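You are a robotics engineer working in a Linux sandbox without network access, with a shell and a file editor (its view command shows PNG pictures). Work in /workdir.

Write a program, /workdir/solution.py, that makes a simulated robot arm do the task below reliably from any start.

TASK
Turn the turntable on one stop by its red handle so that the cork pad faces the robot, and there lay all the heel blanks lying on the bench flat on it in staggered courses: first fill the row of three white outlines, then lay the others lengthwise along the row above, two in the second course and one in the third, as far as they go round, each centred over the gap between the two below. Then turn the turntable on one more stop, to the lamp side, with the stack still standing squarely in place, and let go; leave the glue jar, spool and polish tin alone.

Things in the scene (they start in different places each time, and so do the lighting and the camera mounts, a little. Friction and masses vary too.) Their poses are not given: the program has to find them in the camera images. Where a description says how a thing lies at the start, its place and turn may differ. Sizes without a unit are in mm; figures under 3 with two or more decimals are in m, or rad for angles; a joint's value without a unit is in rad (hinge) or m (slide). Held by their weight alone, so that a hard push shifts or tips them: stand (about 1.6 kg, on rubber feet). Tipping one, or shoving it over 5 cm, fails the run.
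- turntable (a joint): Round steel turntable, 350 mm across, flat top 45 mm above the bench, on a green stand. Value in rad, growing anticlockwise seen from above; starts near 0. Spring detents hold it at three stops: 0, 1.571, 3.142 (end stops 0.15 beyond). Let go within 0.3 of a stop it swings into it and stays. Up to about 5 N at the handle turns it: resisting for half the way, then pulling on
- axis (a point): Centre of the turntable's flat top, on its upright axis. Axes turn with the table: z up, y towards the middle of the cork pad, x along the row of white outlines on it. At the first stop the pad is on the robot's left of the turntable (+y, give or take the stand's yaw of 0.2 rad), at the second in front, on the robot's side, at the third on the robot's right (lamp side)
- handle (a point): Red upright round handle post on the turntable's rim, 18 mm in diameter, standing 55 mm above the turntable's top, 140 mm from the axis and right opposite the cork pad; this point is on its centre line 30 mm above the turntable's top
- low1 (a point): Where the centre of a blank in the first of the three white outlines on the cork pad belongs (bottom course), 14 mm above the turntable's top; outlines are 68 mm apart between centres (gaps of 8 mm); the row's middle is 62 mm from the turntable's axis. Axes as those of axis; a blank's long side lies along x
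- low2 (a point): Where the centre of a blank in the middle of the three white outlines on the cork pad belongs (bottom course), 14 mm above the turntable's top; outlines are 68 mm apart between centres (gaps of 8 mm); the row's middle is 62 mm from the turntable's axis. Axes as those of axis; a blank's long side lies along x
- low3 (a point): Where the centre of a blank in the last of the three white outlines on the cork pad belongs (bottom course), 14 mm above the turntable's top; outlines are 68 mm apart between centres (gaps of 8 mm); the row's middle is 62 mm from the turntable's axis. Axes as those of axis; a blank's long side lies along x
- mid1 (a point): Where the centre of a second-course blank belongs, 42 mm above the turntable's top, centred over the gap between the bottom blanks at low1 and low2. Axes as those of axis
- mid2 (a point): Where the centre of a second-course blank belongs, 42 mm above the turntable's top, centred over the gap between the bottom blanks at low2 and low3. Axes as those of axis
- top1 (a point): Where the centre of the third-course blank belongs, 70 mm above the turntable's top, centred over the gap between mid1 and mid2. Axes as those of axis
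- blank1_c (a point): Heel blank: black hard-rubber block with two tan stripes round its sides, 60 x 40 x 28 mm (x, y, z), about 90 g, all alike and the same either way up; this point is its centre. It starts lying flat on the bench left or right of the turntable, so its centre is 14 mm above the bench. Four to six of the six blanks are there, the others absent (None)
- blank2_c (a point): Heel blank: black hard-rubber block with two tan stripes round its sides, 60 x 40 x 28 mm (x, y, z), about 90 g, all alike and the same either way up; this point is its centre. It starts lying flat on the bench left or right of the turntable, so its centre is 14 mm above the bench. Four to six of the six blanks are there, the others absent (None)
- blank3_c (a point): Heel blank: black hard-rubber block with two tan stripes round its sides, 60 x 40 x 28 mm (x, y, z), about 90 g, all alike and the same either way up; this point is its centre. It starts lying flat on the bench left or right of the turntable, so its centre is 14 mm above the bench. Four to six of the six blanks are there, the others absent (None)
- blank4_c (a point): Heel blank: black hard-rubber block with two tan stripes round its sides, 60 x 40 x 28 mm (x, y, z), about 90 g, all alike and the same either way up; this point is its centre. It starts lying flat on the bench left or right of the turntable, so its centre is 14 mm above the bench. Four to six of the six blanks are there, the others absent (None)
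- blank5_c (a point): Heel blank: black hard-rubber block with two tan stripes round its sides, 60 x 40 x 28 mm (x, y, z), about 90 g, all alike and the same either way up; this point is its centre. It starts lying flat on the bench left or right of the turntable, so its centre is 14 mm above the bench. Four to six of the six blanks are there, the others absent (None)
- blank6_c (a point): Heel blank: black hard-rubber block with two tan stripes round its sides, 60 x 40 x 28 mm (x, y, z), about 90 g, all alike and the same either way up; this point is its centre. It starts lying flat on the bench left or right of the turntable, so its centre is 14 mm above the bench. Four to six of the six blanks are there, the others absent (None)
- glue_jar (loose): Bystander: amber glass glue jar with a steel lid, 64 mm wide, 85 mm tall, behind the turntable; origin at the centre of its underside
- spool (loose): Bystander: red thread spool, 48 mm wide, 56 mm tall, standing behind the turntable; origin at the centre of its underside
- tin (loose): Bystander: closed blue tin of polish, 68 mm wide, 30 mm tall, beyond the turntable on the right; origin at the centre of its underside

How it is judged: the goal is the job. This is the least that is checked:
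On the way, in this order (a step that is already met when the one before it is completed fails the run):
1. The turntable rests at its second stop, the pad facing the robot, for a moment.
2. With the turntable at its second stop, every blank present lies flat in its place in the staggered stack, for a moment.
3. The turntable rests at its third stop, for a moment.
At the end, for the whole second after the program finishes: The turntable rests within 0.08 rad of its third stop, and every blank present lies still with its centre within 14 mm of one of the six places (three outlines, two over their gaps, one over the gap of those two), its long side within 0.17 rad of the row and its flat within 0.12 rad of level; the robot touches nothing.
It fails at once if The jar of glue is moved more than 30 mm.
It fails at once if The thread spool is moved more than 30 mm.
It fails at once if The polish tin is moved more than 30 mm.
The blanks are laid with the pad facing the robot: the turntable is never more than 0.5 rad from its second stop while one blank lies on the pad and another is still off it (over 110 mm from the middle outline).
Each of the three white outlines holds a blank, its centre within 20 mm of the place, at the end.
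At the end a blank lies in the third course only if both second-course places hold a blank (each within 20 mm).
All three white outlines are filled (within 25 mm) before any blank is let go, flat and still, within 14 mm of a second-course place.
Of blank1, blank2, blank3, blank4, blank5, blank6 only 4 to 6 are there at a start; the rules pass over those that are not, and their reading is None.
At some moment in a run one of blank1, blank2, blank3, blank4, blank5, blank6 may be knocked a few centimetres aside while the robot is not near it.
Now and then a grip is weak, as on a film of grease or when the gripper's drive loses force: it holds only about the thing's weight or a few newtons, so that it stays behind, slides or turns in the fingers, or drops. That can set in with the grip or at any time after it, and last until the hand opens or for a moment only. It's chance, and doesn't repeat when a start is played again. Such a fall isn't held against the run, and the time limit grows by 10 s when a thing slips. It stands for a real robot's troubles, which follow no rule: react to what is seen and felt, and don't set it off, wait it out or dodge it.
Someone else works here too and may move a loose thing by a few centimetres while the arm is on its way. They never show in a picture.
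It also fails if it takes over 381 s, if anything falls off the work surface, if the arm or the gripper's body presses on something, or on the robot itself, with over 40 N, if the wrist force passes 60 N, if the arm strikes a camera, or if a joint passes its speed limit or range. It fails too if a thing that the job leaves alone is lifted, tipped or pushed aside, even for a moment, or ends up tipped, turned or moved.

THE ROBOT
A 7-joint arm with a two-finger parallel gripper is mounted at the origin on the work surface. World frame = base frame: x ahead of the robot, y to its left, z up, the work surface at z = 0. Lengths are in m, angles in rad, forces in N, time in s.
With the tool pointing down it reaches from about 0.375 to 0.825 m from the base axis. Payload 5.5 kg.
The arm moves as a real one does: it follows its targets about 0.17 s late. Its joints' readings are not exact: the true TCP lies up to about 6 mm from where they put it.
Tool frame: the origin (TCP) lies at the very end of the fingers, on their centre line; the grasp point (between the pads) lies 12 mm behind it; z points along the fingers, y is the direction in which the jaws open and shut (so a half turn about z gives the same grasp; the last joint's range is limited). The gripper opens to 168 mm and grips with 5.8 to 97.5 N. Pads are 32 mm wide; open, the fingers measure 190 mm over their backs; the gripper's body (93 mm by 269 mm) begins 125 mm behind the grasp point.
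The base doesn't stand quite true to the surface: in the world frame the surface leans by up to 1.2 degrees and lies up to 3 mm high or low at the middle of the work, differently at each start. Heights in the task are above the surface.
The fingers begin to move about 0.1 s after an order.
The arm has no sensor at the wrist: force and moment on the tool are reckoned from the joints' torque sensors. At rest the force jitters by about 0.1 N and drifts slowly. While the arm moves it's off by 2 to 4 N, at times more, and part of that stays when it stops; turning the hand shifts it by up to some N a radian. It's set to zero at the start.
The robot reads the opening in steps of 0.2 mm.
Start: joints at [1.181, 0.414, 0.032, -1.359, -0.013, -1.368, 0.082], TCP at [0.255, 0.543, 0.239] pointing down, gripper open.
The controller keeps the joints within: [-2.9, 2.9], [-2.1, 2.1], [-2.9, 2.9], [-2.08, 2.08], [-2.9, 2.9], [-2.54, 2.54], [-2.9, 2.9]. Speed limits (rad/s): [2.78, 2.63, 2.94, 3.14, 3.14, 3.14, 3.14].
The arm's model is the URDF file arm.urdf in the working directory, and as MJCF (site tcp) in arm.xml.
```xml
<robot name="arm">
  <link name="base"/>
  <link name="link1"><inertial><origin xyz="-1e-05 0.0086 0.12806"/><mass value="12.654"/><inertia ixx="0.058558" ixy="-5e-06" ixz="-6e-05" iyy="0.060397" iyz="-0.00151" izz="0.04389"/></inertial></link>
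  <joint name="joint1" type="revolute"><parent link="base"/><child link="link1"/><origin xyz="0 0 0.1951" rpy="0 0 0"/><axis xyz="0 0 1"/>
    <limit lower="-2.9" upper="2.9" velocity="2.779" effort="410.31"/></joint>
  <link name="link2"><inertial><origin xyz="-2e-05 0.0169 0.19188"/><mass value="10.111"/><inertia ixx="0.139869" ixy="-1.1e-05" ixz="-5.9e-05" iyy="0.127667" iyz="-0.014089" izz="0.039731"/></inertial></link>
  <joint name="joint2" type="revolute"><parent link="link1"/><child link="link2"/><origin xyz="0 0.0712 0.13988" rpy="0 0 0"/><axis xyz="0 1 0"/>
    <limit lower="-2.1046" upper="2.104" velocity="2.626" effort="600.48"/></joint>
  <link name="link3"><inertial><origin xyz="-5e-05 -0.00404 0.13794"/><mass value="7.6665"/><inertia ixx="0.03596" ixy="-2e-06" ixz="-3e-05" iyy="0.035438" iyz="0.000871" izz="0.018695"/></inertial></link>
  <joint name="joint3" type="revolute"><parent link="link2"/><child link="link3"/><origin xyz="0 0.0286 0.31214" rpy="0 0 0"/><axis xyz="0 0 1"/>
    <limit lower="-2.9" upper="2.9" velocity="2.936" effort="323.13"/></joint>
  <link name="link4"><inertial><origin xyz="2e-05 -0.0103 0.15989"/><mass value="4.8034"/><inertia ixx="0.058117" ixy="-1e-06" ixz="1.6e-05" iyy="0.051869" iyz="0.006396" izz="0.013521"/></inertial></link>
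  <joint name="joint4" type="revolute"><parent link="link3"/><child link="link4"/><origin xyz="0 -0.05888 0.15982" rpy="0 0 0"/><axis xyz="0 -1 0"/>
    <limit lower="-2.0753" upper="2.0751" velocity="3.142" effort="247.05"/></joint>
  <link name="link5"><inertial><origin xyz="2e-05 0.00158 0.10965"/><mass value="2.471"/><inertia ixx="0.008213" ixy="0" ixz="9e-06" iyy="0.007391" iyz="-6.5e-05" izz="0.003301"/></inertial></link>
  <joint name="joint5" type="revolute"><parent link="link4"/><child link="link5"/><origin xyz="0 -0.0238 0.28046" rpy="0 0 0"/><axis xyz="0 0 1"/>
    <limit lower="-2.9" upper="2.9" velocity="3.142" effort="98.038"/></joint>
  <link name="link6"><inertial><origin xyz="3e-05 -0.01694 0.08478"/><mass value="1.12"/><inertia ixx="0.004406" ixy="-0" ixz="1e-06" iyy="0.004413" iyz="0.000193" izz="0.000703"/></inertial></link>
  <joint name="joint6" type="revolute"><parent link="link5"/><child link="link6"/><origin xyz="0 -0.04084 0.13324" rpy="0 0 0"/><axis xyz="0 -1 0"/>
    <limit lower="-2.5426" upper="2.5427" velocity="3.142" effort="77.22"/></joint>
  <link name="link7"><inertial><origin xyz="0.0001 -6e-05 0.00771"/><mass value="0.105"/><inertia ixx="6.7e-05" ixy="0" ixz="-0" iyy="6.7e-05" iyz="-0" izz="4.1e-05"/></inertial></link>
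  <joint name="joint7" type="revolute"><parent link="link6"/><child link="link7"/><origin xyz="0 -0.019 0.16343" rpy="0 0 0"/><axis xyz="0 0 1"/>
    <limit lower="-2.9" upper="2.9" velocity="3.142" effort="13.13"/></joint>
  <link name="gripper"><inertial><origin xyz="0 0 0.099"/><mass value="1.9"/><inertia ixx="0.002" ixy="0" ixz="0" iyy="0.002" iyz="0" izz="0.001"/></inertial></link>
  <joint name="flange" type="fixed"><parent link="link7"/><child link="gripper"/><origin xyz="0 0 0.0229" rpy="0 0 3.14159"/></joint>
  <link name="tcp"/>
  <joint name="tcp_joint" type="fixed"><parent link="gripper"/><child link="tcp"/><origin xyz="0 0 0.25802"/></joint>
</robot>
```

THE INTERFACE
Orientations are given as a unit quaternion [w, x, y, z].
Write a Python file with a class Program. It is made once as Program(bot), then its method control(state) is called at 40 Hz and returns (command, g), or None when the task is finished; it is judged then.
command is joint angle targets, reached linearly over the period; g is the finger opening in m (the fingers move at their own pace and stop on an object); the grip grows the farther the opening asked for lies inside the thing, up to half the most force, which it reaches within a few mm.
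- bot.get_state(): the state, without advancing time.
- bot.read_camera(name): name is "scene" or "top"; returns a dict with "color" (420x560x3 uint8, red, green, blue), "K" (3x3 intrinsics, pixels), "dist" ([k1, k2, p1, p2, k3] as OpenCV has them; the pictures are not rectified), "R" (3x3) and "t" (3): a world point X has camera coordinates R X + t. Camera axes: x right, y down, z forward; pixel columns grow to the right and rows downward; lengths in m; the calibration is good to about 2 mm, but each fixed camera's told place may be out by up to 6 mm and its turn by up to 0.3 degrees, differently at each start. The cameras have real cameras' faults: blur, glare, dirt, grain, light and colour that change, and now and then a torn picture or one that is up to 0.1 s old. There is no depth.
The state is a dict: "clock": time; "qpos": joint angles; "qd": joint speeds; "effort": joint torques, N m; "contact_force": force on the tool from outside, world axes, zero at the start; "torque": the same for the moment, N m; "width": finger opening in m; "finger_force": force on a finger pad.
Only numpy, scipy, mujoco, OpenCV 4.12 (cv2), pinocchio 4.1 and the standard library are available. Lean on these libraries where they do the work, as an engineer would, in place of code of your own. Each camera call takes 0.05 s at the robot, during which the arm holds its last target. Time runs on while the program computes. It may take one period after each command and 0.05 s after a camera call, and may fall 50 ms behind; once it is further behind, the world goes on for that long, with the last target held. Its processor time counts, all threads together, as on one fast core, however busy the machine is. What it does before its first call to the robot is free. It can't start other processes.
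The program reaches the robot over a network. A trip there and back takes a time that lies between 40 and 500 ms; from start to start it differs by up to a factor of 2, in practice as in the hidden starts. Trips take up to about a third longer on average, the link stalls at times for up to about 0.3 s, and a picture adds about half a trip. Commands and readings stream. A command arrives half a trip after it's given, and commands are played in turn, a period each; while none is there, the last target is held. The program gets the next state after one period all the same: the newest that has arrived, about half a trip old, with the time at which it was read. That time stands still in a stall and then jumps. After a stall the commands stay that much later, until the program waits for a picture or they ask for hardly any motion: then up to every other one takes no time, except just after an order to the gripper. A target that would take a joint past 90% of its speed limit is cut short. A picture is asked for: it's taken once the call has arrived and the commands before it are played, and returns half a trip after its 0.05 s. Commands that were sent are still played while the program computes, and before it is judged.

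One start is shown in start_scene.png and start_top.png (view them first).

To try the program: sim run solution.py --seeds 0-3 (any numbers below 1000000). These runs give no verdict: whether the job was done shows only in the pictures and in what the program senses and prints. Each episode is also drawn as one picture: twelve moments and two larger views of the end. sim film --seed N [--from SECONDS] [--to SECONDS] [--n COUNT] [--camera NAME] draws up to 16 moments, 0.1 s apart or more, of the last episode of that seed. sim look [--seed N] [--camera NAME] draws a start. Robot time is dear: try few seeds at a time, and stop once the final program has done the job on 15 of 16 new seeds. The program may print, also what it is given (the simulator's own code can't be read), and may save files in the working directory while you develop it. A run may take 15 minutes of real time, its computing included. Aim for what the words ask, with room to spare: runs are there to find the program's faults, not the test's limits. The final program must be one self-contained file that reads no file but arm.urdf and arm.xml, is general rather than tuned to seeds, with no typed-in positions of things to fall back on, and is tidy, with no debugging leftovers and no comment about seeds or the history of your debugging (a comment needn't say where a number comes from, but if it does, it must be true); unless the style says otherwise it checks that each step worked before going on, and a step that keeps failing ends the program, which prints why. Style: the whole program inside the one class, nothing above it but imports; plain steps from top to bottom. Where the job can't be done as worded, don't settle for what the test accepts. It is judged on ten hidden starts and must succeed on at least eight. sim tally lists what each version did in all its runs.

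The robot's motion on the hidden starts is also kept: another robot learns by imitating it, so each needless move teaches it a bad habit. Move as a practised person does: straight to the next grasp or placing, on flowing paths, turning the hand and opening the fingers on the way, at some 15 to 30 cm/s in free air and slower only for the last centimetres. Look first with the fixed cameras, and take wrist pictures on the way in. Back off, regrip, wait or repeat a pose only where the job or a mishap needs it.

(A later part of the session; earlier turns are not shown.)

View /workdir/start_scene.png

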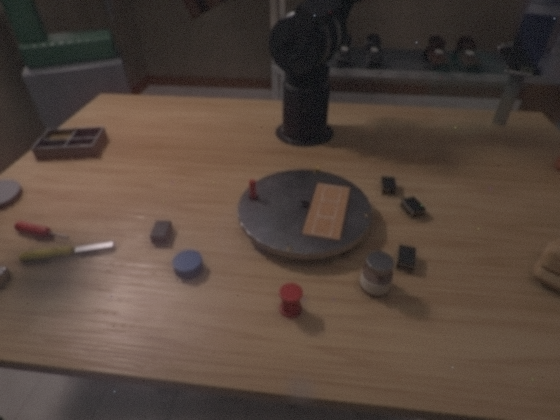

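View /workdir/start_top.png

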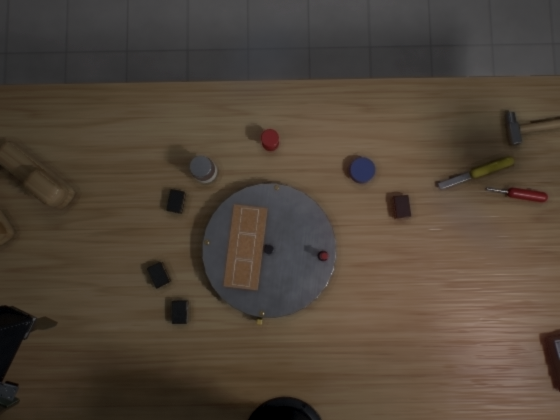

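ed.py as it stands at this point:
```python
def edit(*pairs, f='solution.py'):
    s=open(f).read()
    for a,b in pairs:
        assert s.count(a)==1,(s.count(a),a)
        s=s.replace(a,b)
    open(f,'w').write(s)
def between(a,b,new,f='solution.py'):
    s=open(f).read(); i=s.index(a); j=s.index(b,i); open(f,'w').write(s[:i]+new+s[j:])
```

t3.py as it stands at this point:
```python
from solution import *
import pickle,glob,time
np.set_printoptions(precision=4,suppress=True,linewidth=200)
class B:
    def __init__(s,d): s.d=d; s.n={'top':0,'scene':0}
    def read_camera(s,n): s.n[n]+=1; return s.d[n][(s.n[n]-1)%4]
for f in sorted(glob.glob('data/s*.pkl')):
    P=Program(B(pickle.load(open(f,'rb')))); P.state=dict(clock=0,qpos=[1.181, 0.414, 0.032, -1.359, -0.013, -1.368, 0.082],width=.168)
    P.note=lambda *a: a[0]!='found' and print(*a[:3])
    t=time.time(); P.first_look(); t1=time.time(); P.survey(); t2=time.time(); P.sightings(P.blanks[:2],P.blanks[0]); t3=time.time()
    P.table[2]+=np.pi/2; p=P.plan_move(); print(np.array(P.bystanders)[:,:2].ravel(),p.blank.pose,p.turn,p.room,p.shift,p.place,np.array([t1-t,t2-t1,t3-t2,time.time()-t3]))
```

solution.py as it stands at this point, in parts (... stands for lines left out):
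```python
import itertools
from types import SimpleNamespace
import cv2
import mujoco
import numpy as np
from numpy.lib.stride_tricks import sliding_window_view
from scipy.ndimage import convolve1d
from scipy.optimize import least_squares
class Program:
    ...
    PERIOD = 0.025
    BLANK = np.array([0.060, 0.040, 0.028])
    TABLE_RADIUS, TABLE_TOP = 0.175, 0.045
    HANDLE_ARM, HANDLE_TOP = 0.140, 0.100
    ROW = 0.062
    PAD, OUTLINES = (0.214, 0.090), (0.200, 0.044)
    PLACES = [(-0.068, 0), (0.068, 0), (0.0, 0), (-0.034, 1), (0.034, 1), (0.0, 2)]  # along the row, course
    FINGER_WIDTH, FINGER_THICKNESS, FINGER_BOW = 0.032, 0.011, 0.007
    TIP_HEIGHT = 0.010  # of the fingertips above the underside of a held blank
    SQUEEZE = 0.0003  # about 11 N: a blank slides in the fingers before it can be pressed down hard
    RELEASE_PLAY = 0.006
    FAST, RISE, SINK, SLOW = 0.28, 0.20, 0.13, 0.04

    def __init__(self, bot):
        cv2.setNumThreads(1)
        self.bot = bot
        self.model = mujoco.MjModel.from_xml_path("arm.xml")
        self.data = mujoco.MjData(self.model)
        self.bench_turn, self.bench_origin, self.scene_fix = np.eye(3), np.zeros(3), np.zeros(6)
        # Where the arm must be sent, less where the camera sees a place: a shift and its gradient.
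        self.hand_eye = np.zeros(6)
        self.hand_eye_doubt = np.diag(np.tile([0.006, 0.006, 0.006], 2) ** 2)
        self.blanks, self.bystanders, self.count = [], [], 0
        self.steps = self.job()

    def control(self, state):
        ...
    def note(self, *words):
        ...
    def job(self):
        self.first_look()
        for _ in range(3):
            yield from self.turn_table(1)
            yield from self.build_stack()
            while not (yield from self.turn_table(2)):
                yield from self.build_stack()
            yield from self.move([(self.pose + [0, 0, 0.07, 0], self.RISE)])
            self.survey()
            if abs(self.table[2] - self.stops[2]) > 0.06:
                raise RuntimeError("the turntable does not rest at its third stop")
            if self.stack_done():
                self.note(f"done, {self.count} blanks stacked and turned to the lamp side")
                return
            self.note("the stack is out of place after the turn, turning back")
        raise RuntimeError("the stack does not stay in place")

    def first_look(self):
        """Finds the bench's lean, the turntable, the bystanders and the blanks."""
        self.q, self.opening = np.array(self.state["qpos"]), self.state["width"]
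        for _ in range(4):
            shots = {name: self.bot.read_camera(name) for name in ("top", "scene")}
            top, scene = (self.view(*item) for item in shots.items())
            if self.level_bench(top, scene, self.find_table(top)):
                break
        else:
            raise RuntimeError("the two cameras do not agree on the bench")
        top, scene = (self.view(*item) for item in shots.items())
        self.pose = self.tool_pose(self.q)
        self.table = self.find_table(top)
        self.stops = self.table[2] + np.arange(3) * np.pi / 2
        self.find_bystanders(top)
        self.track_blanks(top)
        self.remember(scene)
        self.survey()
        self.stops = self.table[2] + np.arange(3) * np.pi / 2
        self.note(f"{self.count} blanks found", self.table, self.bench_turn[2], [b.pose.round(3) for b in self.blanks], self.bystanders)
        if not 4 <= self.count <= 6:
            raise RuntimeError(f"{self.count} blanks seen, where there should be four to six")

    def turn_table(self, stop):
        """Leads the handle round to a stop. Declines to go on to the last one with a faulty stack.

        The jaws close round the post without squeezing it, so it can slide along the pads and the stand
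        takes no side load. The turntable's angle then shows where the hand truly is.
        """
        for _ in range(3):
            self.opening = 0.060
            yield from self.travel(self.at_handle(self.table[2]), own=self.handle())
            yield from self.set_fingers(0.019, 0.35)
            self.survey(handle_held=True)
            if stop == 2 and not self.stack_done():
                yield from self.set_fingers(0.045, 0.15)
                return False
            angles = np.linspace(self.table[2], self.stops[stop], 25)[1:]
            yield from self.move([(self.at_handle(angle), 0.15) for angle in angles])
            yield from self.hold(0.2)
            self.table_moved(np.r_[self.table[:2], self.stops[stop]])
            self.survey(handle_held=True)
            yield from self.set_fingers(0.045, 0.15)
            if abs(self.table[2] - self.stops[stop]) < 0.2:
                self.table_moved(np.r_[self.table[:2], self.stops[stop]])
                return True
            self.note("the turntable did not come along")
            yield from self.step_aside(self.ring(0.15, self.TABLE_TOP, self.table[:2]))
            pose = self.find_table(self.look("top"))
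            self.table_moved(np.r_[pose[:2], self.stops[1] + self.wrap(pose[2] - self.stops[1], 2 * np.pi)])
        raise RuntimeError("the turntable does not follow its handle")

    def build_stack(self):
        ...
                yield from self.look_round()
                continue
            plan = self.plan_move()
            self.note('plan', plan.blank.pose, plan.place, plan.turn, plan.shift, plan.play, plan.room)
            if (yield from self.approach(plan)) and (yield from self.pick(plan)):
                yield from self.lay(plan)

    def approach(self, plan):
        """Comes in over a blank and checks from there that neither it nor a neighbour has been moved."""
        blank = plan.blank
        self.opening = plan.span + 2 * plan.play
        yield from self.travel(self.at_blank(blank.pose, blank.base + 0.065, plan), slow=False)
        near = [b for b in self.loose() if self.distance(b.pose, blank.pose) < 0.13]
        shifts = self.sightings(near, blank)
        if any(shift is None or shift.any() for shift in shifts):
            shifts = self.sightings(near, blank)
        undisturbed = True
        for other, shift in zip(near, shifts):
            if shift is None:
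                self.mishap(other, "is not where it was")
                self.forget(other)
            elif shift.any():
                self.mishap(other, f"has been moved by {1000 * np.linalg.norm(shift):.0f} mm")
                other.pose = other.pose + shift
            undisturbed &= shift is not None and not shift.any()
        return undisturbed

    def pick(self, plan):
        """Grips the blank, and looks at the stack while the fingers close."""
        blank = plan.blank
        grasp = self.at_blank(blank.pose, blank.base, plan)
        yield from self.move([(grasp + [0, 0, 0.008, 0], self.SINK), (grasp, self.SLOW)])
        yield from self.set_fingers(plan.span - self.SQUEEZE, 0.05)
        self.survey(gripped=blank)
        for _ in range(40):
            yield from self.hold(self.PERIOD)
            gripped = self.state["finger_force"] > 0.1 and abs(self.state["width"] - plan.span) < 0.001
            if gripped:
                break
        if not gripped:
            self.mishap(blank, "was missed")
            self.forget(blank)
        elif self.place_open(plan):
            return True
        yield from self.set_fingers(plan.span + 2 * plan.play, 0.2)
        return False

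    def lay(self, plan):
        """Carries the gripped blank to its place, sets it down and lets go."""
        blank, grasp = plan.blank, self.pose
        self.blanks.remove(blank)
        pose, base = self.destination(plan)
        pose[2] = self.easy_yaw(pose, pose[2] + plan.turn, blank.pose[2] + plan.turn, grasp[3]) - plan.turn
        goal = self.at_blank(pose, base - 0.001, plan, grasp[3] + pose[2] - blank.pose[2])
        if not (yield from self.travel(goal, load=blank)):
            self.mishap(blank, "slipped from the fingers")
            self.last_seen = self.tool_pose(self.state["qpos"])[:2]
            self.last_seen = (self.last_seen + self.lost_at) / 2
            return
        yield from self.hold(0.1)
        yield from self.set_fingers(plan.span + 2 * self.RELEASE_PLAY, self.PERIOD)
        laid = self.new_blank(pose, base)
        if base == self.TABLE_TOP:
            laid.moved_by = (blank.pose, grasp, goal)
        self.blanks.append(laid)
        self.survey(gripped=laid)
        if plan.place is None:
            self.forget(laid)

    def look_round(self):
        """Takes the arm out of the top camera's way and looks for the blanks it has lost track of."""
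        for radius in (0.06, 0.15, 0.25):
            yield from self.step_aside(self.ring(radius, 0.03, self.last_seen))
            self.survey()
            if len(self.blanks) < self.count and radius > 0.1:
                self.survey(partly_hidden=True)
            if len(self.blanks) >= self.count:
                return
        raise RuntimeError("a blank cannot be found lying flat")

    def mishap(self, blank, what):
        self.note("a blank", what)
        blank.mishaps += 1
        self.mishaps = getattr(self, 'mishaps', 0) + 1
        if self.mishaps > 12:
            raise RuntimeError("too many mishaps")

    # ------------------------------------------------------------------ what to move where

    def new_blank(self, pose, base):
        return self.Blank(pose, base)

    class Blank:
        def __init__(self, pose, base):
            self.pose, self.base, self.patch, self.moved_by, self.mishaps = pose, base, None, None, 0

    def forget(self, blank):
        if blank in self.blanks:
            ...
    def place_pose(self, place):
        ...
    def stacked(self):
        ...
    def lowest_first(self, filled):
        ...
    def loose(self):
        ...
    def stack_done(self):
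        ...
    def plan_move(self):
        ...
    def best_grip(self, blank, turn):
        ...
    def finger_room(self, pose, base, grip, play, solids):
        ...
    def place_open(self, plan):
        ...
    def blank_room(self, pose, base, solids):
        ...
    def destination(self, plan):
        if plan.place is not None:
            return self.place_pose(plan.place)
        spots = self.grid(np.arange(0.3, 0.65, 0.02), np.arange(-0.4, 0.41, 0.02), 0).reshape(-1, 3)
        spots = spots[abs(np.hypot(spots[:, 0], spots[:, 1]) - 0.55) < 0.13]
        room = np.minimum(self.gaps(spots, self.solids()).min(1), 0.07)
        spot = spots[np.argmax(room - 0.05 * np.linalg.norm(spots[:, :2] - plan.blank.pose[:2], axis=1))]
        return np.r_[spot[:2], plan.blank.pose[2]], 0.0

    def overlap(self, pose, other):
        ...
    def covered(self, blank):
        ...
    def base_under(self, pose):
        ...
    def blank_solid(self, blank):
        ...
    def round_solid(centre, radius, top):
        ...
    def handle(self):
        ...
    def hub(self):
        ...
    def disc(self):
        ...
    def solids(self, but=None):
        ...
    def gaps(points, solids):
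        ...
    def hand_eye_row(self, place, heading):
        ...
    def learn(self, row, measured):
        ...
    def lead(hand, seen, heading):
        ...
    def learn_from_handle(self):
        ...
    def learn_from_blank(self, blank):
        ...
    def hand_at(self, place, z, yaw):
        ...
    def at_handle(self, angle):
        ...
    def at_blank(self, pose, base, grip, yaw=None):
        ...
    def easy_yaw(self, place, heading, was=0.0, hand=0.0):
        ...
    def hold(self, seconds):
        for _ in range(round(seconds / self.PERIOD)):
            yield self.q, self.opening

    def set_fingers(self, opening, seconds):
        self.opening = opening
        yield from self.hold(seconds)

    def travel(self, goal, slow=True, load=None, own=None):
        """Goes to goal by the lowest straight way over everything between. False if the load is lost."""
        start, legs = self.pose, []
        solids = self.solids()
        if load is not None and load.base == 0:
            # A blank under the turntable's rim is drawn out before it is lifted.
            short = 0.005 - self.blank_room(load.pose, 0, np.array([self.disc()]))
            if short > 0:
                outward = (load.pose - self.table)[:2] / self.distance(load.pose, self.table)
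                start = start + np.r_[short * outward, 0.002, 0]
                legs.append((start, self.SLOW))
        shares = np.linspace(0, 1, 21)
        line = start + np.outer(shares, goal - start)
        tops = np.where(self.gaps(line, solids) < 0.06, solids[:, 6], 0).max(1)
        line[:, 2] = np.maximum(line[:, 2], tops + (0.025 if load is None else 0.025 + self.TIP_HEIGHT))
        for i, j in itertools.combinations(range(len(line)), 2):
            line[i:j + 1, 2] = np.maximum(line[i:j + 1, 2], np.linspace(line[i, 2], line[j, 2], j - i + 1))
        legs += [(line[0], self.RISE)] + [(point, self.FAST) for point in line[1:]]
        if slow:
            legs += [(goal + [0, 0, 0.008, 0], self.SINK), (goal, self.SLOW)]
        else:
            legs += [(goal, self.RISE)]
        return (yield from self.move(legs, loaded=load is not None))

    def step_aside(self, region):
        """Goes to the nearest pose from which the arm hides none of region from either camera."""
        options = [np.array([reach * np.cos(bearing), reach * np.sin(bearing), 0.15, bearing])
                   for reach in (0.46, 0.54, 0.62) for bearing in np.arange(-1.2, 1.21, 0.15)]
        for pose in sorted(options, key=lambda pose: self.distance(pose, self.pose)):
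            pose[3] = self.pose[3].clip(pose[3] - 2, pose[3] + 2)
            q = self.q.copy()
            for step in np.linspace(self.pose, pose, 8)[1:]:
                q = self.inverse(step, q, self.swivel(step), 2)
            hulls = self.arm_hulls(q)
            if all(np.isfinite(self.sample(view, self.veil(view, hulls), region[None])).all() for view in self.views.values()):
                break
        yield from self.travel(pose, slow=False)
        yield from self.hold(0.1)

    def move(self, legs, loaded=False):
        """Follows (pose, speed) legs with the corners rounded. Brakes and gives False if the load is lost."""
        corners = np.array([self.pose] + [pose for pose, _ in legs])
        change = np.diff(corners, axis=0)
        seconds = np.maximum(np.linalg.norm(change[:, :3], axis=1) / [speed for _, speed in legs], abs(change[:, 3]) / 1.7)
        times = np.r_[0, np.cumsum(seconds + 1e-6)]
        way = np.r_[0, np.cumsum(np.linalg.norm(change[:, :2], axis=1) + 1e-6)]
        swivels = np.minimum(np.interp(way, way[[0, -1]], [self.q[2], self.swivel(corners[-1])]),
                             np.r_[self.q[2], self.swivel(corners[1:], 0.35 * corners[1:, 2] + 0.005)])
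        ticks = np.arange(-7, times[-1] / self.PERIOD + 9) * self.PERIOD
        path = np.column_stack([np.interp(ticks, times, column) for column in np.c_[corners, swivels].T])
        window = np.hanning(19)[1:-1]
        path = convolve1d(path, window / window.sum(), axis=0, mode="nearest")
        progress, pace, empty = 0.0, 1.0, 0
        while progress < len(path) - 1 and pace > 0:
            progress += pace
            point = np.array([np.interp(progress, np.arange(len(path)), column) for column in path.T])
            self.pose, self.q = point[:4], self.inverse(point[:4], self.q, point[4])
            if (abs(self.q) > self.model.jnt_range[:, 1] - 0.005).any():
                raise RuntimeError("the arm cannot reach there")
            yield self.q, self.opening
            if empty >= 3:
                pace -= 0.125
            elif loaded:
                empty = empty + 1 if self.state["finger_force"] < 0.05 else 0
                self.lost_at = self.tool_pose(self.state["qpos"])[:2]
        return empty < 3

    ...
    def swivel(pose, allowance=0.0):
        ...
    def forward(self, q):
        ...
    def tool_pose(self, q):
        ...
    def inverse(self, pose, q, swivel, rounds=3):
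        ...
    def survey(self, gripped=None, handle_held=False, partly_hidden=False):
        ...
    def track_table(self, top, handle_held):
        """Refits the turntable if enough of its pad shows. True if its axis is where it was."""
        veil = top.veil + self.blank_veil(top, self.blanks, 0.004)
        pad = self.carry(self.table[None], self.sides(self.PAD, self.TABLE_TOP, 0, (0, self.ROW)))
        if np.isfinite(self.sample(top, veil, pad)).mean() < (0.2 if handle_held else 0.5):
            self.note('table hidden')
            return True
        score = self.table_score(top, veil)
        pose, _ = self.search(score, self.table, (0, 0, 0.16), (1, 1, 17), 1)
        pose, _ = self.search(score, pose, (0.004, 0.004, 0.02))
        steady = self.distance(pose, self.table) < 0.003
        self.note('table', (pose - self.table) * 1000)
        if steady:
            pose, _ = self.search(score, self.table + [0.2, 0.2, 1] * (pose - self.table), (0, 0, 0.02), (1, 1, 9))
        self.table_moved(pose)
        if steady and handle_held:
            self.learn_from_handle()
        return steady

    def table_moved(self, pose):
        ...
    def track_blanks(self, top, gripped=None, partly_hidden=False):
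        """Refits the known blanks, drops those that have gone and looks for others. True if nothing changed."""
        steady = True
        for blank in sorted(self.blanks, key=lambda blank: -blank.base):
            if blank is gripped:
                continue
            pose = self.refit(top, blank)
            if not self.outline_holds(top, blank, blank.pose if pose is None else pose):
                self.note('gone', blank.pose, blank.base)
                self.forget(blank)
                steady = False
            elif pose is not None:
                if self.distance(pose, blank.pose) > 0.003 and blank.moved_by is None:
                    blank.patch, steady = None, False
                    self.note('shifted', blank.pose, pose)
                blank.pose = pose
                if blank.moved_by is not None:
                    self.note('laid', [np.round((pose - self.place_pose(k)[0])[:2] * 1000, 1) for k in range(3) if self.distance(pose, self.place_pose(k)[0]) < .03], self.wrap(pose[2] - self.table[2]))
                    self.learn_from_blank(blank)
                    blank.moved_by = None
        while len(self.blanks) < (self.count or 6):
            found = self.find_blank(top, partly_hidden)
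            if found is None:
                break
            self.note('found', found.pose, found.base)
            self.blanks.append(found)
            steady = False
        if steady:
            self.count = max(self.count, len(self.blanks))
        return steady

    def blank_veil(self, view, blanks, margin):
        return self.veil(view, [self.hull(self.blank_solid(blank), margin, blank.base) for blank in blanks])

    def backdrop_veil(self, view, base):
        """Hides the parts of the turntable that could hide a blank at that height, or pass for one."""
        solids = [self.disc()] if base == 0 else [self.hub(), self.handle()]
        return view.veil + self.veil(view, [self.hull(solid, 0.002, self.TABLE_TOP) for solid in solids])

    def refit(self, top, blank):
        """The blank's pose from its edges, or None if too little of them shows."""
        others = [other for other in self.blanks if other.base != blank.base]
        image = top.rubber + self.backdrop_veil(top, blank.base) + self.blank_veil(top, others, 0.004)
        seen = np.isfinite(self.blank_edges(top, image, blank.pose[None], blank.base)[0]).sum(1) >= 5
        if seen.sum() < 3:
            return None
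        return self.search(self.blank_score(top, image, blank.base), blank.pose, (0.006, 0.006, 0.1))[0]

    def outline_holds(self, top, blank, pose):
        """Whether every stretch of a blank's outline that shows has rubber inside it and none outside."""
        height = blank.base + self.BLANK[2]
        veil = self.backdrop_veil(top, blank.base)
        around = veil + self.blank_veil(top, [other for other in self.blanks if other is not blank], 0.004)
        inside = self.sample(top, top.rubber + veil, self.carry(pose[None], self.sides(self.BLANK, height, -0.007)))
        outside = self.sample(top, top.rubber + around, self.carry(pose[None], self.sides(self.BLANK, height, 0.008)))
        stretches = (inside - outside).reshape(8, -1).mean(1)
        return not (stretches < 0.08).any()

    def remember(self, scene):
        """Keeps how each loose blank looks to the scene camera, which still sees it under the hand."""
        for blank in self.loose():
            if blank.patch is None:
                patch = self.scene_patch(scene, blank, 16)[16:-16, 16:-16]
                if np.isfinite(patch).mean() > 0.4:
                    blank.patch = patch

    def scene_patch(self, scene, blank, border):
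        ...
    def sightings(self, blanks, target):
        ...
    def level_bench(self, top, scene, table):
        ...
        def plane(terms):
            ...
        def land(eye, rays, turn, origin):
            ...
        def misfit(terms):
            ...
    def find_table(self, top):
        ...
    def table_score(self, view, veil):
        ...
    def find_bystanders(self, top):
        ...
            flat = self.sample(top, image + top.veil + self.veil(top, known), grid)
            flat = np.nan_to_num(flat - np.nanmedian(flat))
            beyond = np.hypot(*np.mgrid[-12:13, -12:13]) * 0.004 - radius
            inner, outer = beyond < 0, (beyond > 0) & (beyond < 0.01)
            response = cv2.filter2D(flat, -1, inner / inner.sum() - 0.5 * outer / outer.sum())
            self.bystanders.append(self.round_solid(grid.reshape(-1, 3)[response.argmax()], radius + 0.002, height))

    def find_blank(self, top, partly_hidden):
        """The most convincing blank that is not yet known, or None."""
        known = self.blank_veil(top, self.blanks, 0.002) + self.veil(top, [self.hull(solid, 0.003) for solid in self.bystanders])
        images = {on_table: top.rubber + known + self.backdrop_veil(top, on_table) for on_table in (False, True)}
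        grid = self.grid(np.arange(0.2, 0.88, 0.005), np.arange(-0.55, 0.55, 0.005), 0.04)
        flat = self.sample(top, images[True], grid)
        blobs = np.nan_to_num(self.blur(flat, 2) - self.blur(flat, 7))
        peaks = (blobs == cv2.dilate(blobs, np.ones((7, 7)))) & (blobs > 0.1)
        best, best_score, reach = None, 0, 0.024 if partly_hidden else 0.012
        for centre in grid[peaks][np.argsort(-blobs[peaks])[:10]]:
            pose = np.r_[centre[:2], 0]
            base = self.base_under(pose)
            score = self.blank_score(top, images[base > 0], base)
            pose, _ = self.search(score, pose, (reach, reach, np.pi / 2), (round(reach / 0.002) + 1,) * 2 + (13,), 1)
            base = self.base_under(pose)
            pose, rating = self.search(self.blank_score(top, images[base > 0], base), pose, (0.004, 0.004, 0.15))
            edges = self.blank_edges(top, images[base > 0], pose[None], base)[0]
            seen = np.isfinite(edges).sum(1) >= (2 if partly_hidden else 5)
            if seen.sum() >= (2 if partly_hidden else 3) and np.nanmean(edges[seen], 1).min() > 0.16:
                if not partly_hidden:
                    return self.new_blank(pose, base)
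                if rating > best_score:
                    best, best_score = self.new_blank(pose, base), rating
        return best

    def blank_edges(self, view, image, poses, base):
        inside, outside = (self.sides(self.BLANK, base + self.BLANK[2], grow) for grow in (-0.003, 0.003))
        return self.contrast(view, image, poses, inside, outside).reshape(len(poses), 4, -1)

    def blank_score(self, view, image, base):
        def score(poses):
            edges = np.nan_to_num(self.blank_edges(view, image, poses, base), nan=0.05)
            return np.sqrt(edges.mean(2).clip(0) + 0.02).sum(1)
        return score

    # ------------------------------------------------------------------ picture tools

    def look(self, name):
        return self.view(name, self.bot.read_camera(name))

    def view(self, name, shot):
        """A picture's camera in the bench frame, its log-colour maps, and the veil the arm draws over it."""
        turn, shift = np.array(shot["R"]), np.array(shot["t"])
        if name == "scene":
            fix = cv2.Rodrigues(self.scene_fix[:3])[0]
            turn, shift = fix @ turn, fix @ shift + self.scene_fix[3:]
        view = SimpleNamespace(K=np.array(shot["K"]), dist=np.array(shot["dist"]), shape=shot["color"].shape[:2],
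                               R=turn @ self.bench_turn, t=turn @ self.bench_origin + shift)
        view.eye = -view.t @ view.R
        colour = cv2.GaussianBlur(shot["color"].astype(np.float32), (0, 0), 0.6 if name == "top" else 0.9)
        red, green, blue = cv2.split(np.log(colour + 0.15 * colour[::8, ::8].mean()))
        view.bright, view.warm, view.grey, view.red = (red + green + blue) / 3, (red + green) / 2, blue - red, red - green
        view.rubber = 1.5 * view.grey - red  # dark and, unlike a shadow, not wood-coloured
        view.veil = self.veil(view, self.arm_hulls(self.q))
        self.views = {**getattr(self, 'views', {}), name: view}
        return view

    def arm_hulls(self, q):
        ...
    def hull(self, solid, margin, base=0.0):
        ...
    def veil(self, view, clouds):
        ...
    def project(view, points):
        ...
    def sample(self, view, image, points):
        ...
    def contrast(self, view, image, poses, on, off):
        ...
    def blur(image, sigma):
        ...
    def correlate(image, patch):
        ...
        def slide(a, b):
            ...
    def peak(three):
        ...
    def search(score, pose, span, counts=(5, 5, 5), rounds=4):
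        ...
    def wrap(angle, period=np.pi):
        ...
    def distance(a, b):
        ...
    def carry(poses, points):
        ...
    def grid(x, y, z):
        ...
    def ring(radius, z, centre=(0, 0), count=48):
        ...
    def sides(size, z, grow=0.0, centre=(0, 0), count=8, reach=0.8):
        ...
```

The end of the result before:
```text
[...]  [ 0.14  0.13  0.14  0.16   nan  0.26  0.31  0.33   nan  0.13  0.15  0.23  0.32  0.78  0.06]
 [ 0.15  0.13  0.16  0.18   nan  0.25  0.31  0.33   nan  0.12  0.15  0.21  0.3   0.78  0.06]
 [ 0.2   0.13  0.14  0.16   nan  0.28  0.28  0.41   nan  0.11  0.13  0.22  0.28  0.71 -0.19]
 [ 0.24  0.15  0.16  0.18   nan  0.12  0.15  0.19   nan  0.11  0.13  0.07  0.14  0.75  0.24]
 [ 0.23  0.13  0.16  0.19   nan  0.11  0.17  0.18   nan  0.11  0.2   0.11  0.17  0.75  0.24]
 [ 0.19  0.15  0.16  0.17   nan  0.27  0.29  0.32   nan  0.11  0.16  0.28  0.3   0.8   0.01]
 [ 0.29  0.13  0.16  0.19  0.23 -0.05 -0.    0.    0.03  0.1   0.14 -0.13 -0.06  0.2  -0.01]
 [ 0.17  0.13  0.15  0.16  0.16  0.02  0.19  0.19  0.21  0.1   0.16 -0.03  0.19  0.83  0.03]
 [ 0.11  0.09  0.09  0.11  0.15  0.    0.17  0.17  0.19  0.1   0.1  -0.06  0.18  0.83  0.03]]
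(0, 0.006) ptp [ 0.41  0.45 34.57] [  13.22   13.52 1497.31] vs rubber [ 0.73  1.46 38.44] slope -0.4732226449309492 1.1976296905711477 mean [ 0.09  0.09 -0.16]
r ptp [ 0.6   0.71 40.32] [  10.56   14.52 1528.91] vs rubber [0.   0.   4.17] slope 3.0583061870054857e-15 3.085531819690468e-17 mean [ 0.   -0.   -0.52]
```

```bash
cd /workdir; python - <<'E'
from ed import *
between("    def refit(","    def remember(",'''    def refit(self, top, blank):
        """The blank's pose from its edges, or None if too little of them shows."""
        others = [other for other in self.blanks if other.base != blank.base]
        veil = self.backdrop_veil(top, blank.base) + self.blank_veil(top, others, 0.004)
        if (np.isfinite(self.blank_edges(top, veil, blank.pose[None], blank.base)[0]).sum(1) >= 5).sum() < 3:
            return None
        return self.sharpen(top, veil, blank.pose, blank.base)

    def outline_holds(self, top, blank, pose):
        """Whether every stretch of a blank's outline that shows has rubber inside it and none outside."""
        veil = self.backdrop_veil(top, blank.base)
        around = veil + self.blank_veil(top, [other for other in self.blanks if other is not blank], 0.004)
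        inside, outside = (self.carry(pose[None], self.sides(self.BLANK, blank.base + self.BLANK[2], grow)) for grow in (-0.007, 0.008))
        steps = [self.sample(top, image + veil, inside) - self.sample(top, image + around, outside) for image in (top.rubber, -top.warm)]
        stretches = np.reshape(steps, (2, 16, -1)).mean(2).max(0)
        # At the ends of the row, steel in shadow is as dark as rubber.
        return not (stretches[:8 if blank.base > 0 else 16] < 0.06).any()

''')
between("    def find_blank(","    def blank_edges(",'''    def find_blank(self, top, partly_hidden):
        """The most convincing blank that is not yet known, or None."""
        known = self.blank_veil(top, self.blanks, 0.002) + self.veil(top, [self.hull(solid, 0.003) for solid in self.bystanders])
        veils = [known + self.backdrop_veil(top, base) for base in (0, self.TABLE_TOP)]
        images = [top.rubber + veil for veil in veils]
        grid = self.grid(np.arange(0.2, 0.88, 0.005), np.arange(-0.55, 0.55, 0.005), 0.04)
        flat = self.sample(top, images[1], grid)
        blobs = np.nan_to_num(self.blur(flat, 2) - self.blur(flat, 7))
        peaks = (blobs == cv2.dilate(blobs, np.ones((7, 7)))) & (blobs > 0.1)
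        face = self.grid(np.linspace(-0.024, 0.024, 7), np.linspace(-0.014, 0.014, 5), self.BLANK[2]).reshape(-1, 3)
        reach, least = (0.024, 2) if partly_hidden else (0.012, 3)
        for centre in grid[peaks][np.argsort(-blobs[peaks])[:12]]:
            pose = np.r_[centre[:2], 0]
            base = self.base_under(pose)
            score = self.blank_score(top, images[int(base > 0)], base)
            pose, _ = self.search(score, pose, (reach, reach, np.pi / 2), (round(reach / 0.002) + 1,) * 2 + (13,), 3)
            base = self.base_under(pose)
            veil = veils[int(base > 0)]
            pose = self.sharpen(top, veil, pose, base)
            maps = np.dstack([top.rubber, top.grey]) + veil[..., None]
            inside = self.sample(top, maps, self.carry(pose[None], face + [0, 0, base]))[0]
            outside = self.sample(top, maps, self.carry(pose[None], self.sides(self.BLANK, base + self.BLANK[2], 0.007))).reshape(4, -1, 2)
            seen = np.isfinite(outside[..., 0]).sum(1) > least
            if seen.sum() < least or np.isfinite(inside).mean() < (0.3 if partly_hidden else 0.8):
                continue
            rubber, grey = (np.nanmean(inside, 0) - np.nanmean(outside[seen], 1)).T
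            self.note('cand', pose, base, rubber, grey)
            if rubber.min() > (0.13 if seen.all() else 0.25) and (np.median(rubber) > 0.3 or np.median(grey) > 0.07):
                return self.Blank(pose, base)
        return None

    def sharpen(self, top, veil, pose, base):
        """Fits a blank's top edges to the brightness steps, relying less on those where its side face shows."""
        outward = self.carry(pose * [0, 0, 1], [[0, 1, 0], [0, -1, 0], [1, 0, 0], [-1, 0, 0]])[:, :2]
        side_face = (outward @ (top.eye - pose)[:2]).clip(0) * self.BLANK[2] / top.eye[2]
        weights, image = 1 / (1 + (side_face / 0.006) ** 2), veil - top.light
        return self.search(lambda poses: np.nan_to_num(self.blank_edges(top, image, poses, base)).mean(2).clip(0) @ weights,
                           pose, (0.005, 0.005, 0.1))[0]

''')
edit(("        view.rubber = 1.5","        view.light = colour[..., 0] + colour[..., 1]\n        view.rubber = 1.5"),
("""        while len(self.blanks) < (self.count or 6):""","""        while len(self.blanks) < self.count:"""),
("""        if steady:
            self.count = max(self.count, len(self.blanks))
""",""),
("self.blanks, self.bystanders, self.count = [], [], 0","self.blanks, self.bystanders, self.views = [], [], {}\n        self.count, self.mishaps = len(self.PLACES), 0"),
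("self.views = {**getattr(self, 'views', {}), name: view}","self.views[name] = view"),
("""        self.survey()
        self.stops = self.table[2] + np.arange(3) * np.pi / 2
""","""        self.survey()
        self.count = len(self.blanks)
"""),
(", self.table, self.bench_turn[2], [b.pose.round(3) for b in self.blanks], self.bystanders)",", self.table, self.bench_turn[2])"),
("""            self.opening = 0.060
            yield from self.travel(self.at_handle(self.table[2]), own=self.handle())
""","""            yield from self.travel(self.at_handle(self.table[2]), 0.060, self.SINK)
"""),
("""    def new_blank(self, pose, base):
        return self.Blank(pose, base)

""",""),
("self.patch, self.moved_by, self.mishaps = pose, base, None, None, 0","self.patch, self.moved_by = pose, base, None, None"),
("yield from self.travel(pose, slow=False)","yield from self.travel(pose, self.opening)"),
("""        if plan.place is not None:
            return self.place_pose(plan.place)
""","""        if plan.place is not None:
            pose, base = self.place_pose(plan.place)
            along, filled = self.PLACES[plan.place][0], self.stacked()
            row = np.array([np.cos(pose[2]), np.sin(pose[2]), 0])
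            if plan.place in self.BETWEEN:
                middle = np.mean([filled[place].pose for place in self.BETWEEN[plan.place]], 0) 
                return pose + row * ((middle - pose) @ row), base
            return pose + row * np.sign(along) * 0.001, base
"""),
("""            if plan.place in self.BETWEEN:""","""            if plan.place in self.BETWEEN and all(place in filled for place in self.BETWEEN[plan.place]):"""),
("    FINGER_WIDTH, F","    BETWEEN = {2: (0, 1), 3: (0, 2), 4: (2, 1), 5: (3, 4)}  # the two blanks that a place is centred on\n    FINGER_WIDTH, F"),
("FAST, RISE, SINK, SLOW = 0.28, 0.20, 0.13, 0.04","FAST, RISE, SINK, SET, SLOW = 0.28, 0.20, 0.13, 0.09, 0.04"),
)
between("    def approach(","    def pick(",'''    def approach(self, plan):
        """Comes in over a blank and checks from there that neither it nor a neighbour has been moved."""
        blank, pose = plan.blank, plan.blank.pose
        yield from self.travel(self.at_blank(pose, blank.base + 0.065, plan), plan.span + 2 * plan.play)
        near = [other for other in self.loose() if self.distance(other.pose, pose) < 0.13]
        shifts = self.sightings(near, blank)
        if all(shift is not None and not shift.any() for shift in shifts):
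            return True
        for other, shift in zip(near, self.sightings(near, blank)):
            if shift is None:
                self.mishap("a blank is not where it was")
                self.forget(other)
            elif shift.any():
                self.mishap(f"a blank has been moved by {1000 * np.linalg.norm(shift):.0f} mm")
                other.pose = other.pose + shift
        room = self.finger_room(pose, blank.base, plan, plan.play, self.solids(blank))
        return len(self.blanks) == self.count and blank.pose is pose and room > min(0.006, plan.room - 0.001)

''')
between("    def lay(","    def look_round(",'''    def lay(self, plan):
        """Carries the gripped blank to its place, sets it down and lets go."""
        blank, grasp = plan.blank, self.pose
        self.blanks.remove(blank)
        while True:
            pose, base = self.destination(plan)
            pose[2] = self.easy_yaw(pose, pose[2] + plan.turn, blank.pose[2] + plan.turn, grasp[3]) - plan.turn
            goal = self.at_blank(pose, base - 0.0005, plan, grasp[3] + pose[2] - blank.pose[2])
            if not (yield from self.travel(goal, self.opening, self.SET, load=blank)):
                self.mishap("a blank slipped from the fingers")
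                return
            early = yield from self.touch_down(goal)
            if early < 0.005 or plan.place not in self.BETWEEN:
                break
            self.mishap(f"a blank touched down {1000 * early:.0f} mm early, putting it on the bench to take it afresh")
            plan.place = None
        yield from self.set_fingers(plan.span + 2 * self.RELEASE_PLAY, self.PERIOD)
        laid = self.Blank(pose, base)
        if base == self.TABLE_TOP and early < 0.005:
            laid.moved_by = (blank.pose, grasp, goal)
        self.blanks.append(laid)
        self.survey(gripped=laid)
        if plan.place is None:
            self.forget(laid)

    def touch_down(self, goal):
        """Waits for the hand to arrive. Gives the height above goal at which the blank first met something."""
        for _ in range(30):
            self.feel()
            if self.felt[-1][2] < goal[2] + 0.002:
                break
            yield from self.hold(self.PERIOD)
        felt = np.array([row for row in self.felt if self.distance(row, goal) < 0.02])
        heights, push = felt[:, 2] - goal[2], felt[:, 3] - np.median(felt[:, 3])
        self.note('touch', heights[push > 6].max(initial=0.0), push.max(), push[heights > .005].max())
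        return heights[push > 6].max(initial=0.0)

    def feel(self):
        self.felt.append(np.r_[self.tool_pose(self.state["qpos"])[:3], self.state["contact_force"][2]])

''')
between("    def mishap(","    # ------------------------------------------------------------------ what",'''    def mishap(self, what):
        self.note(what)
        self.mishaps += 1
        if self.mishaps > 12:
            raise RuntimeError("the blanks keep going astray")

''')
edit(('self.mishap(blank, "was missed")','self.mishap("the fingers did not close on a blank")'))
between("    def travel(","    def step_aside(",'''    def travel(self, goal, opening, descent=None, load=None):
        """Goes to goal by the lowest straight way over everything between. False if the load is lost.

        With a descent speed, the way ends straight down at that speed and slower for the last millimetres.
        """
        start, legs = self.pose, []
        if load is not None and start[2] < self.TABLE_TOP:
            # A blank under the turntable's rim is drawn out before it is lifted.
            short = 0.004 - self.blank_room(load.pose, 0, np.array([self.disc()]))
            if short > 0:
                outward = (load.pose - self.table)[:2] / self.distance(load.pose, self.table)
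                start = start + np.r_[short * outward, 0.002, 0]
                legs += [(start, self.SLOW), (start + [0, 0, 0.006, 0], self.SLOW)]
        solids, line = self.solids(), np.linspace(start, goal, 21)
        tops = np.where(self.gaps(line, solids) < 0.06, solids[:, 6], 0).max(1)
        heights = np.maximum(line[:, 2], tops + (0.028 if load is None else 0.028 + self.TIP_HEIGHT))
        heights[0] = max(heights[0], min(start[2] + 0.05, goal[2]) if load is None else start[2] + 0.04)
        for i, j in itertools.combinations(range(len(line)), 2):
            heights[i:j + 1] = np.maximum(heights[i:j + 1], np.linspace(heights[i], heights[j], j - i + 1))
        line[:, 2] = heights
        legs += [(line[0], self.RISE)] + [(point, min(self.FAST, 0.13 + 3 * self.distance(point, goal))) for point in line[1:]]
        legs += [(goal, self.RISE)] if descent is None else [(goal + [0, 0, 0.006, 0], descent), (goal, self.SLOW)]
        return (yield from self.move(legs, opening, loaded=load is not None))

''')
edit(("def move(self, legs, loaded=False):","def move(self, legs, opening=None, loaded=False):"),
("        progress, pace, empty = 0.0, 1.0, 0\n","        progress, pace, empty, self.felt = 0.0, 1.0, 0, []\n"),
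("""            yield self.q, self.opening
            if empty""","""            if opening is not None and progress >= min(22, len(path) - 1):  # once clear of what was let go
                self.opening = opening
            yield self.q, self.opening
            if empty"""),
("""                self.lost_at = self.tool_pose(self.state["qpos"])[:2]
""","""                self.feel()
                self.last_seen = self.felt[-1][:2]
"""))
E
sed -i "s/a\[0\]!='found' and/a[0] not in ('found','table','cand','sight') and/; s/; P.survey(); t2/; t2/" t3.py; python t3.py 2>&1 | cut -c1-150 | grep -v '^\['
```

```text
5 blanks found [0.5489 0.0289 0.0252] [0.0201 0.0055 0.9998]
5 blanks found [ 0.5009 -0.015  -0.1624] [0.0104 0.0176 0.9998]
gone [ 0.6555 -0.438   1.5761] 0.0
5 blanks found [0.5823 0.0078 0.1601] [-0.0187  0.0005  0.9998]
4 blanks found [ 0.5132 -0.0236 -0.1879] [0.0022 0.0134 0.9999]
gone [ 0.6622 -0.4418 -0.837 ] 0.0
gone [ 0.6622 -0.4416 -0.8386] 0.0
4 blanks found [ 0.4982 -0.0183 -0.0971] [-0.006   0.0203  0.9998]
6 blanks found [ 0.506   0.0385 -0.1565] [-0.0164  0.0013  0.9999]
gone [ 0.6559 -0.4389 -0.9897] 0.0
gone [ 0.6559 -0.4394 -0.9897] 0.0
5 blanks found [ 0.5076 -0.0241 -0.0399] [-0.0132  0.0048  0.9999]
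5 blanks found [ 0.5444  0.0239 -0.1225] [0.0093 0.0111 0.9999]
gone [ 0.311  -0.2853 -0.4092] 0.0
gone [ 0.5344 -0.314  -0.2334] 0.0
gone [ 0.4852  0.151  -0.5418] 0.045
gone [ 0.495   0.1572 -0.7809] 0.045
gone [0.4478 0.086  0.5289] 0.045
5 blanks found [0.5892 0.0353 0.1247] [-0.0059 -0.0024  1.    ]
5 blanks found [0.5121 0.0281 0.1247] [-0.0037 -0.0008  1.    ]
gone [ 0.6526 -0.444  -1.4381] 0.0
5 blanks found [ 0.5517  0.0045 -0.1971] [-0.0003 -0.0067  1.    ]
5 blanks found [ 0.5592 -0.0125 -0.1407] [-0.0123  0.008   0.9999]
5 blanks found [ 0.5329  0.0266 -0.142 ] [ 0.0144 -0.0101  0.9998]
gone [ 0.3326 -0.3159  0.351 ] 0.0
gone [ 0.679  -0.4793 -1.1049] 0.0
gone [ 0.6787 -0.48   -1.1891] 0.0
gone [ 0.3326 -0.3156  0.3466] 0.0
gone [ 0.6783 -0.4799 -1.2   ] 0.0
gone [ 0.6787 -0.4798 -1.1887] 0.0
6 blanks found [ 0.5151 -0.0328 -0.1073] [0.0025 0.0032 1.    ]
6 blanks found [0.5113 0.0216 0.1602] [ 0.0073 -0.0034  1.    ]
gone [ 0.6646 -0.434  -0.5811] 0.0
gone [ 0.664  -0.4339 -0.5811] 0.0
gone [ 0.664  -0.4339 -0.5811] 0.0
4 blanks found [ 0.5127 -0.0103 -0.1722] [0.0042 0.0133 0.9999]
gone [ 0.6718 -0.4899  1.5802] 0.0
gone [ 0.6724 -0.4902  1.6109] 0.0
gone [ 0.672  -0.4898 -1.5582] 0.0
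6 blanks found [ 0.5398 -0.0075 -0.0427] [-0.0044 -0.0051  1.    ]
4 blanks found [ 0.5332  0.0301 -0.0717] [-0.001   0.0164  0.9999]
6 blanks found [ 0.5899 -0.0374 -0.1636] [0.0151 0.0023 0.9999]
5 blanks found [ 0.5847 -0.0101 -0.1856] [0.0129 0.01   0.9999]
5 blanks found [ 0.5335 -0.0063 -0.0031] [ 0.0134 -0.0154  0.9998]
4 blanks found [ 0.5793 -0.0434 -0.1493] [ 0.0098 -0.0034  0.9999]
6 blanks found [ 0.4939 -0.0717  0.0495] [-0.0053 -0.0038  1.    ]
6 blanks found [ 0.5582  0.0116 -0.1522] [-0.009 -0.004  1.   ]
```

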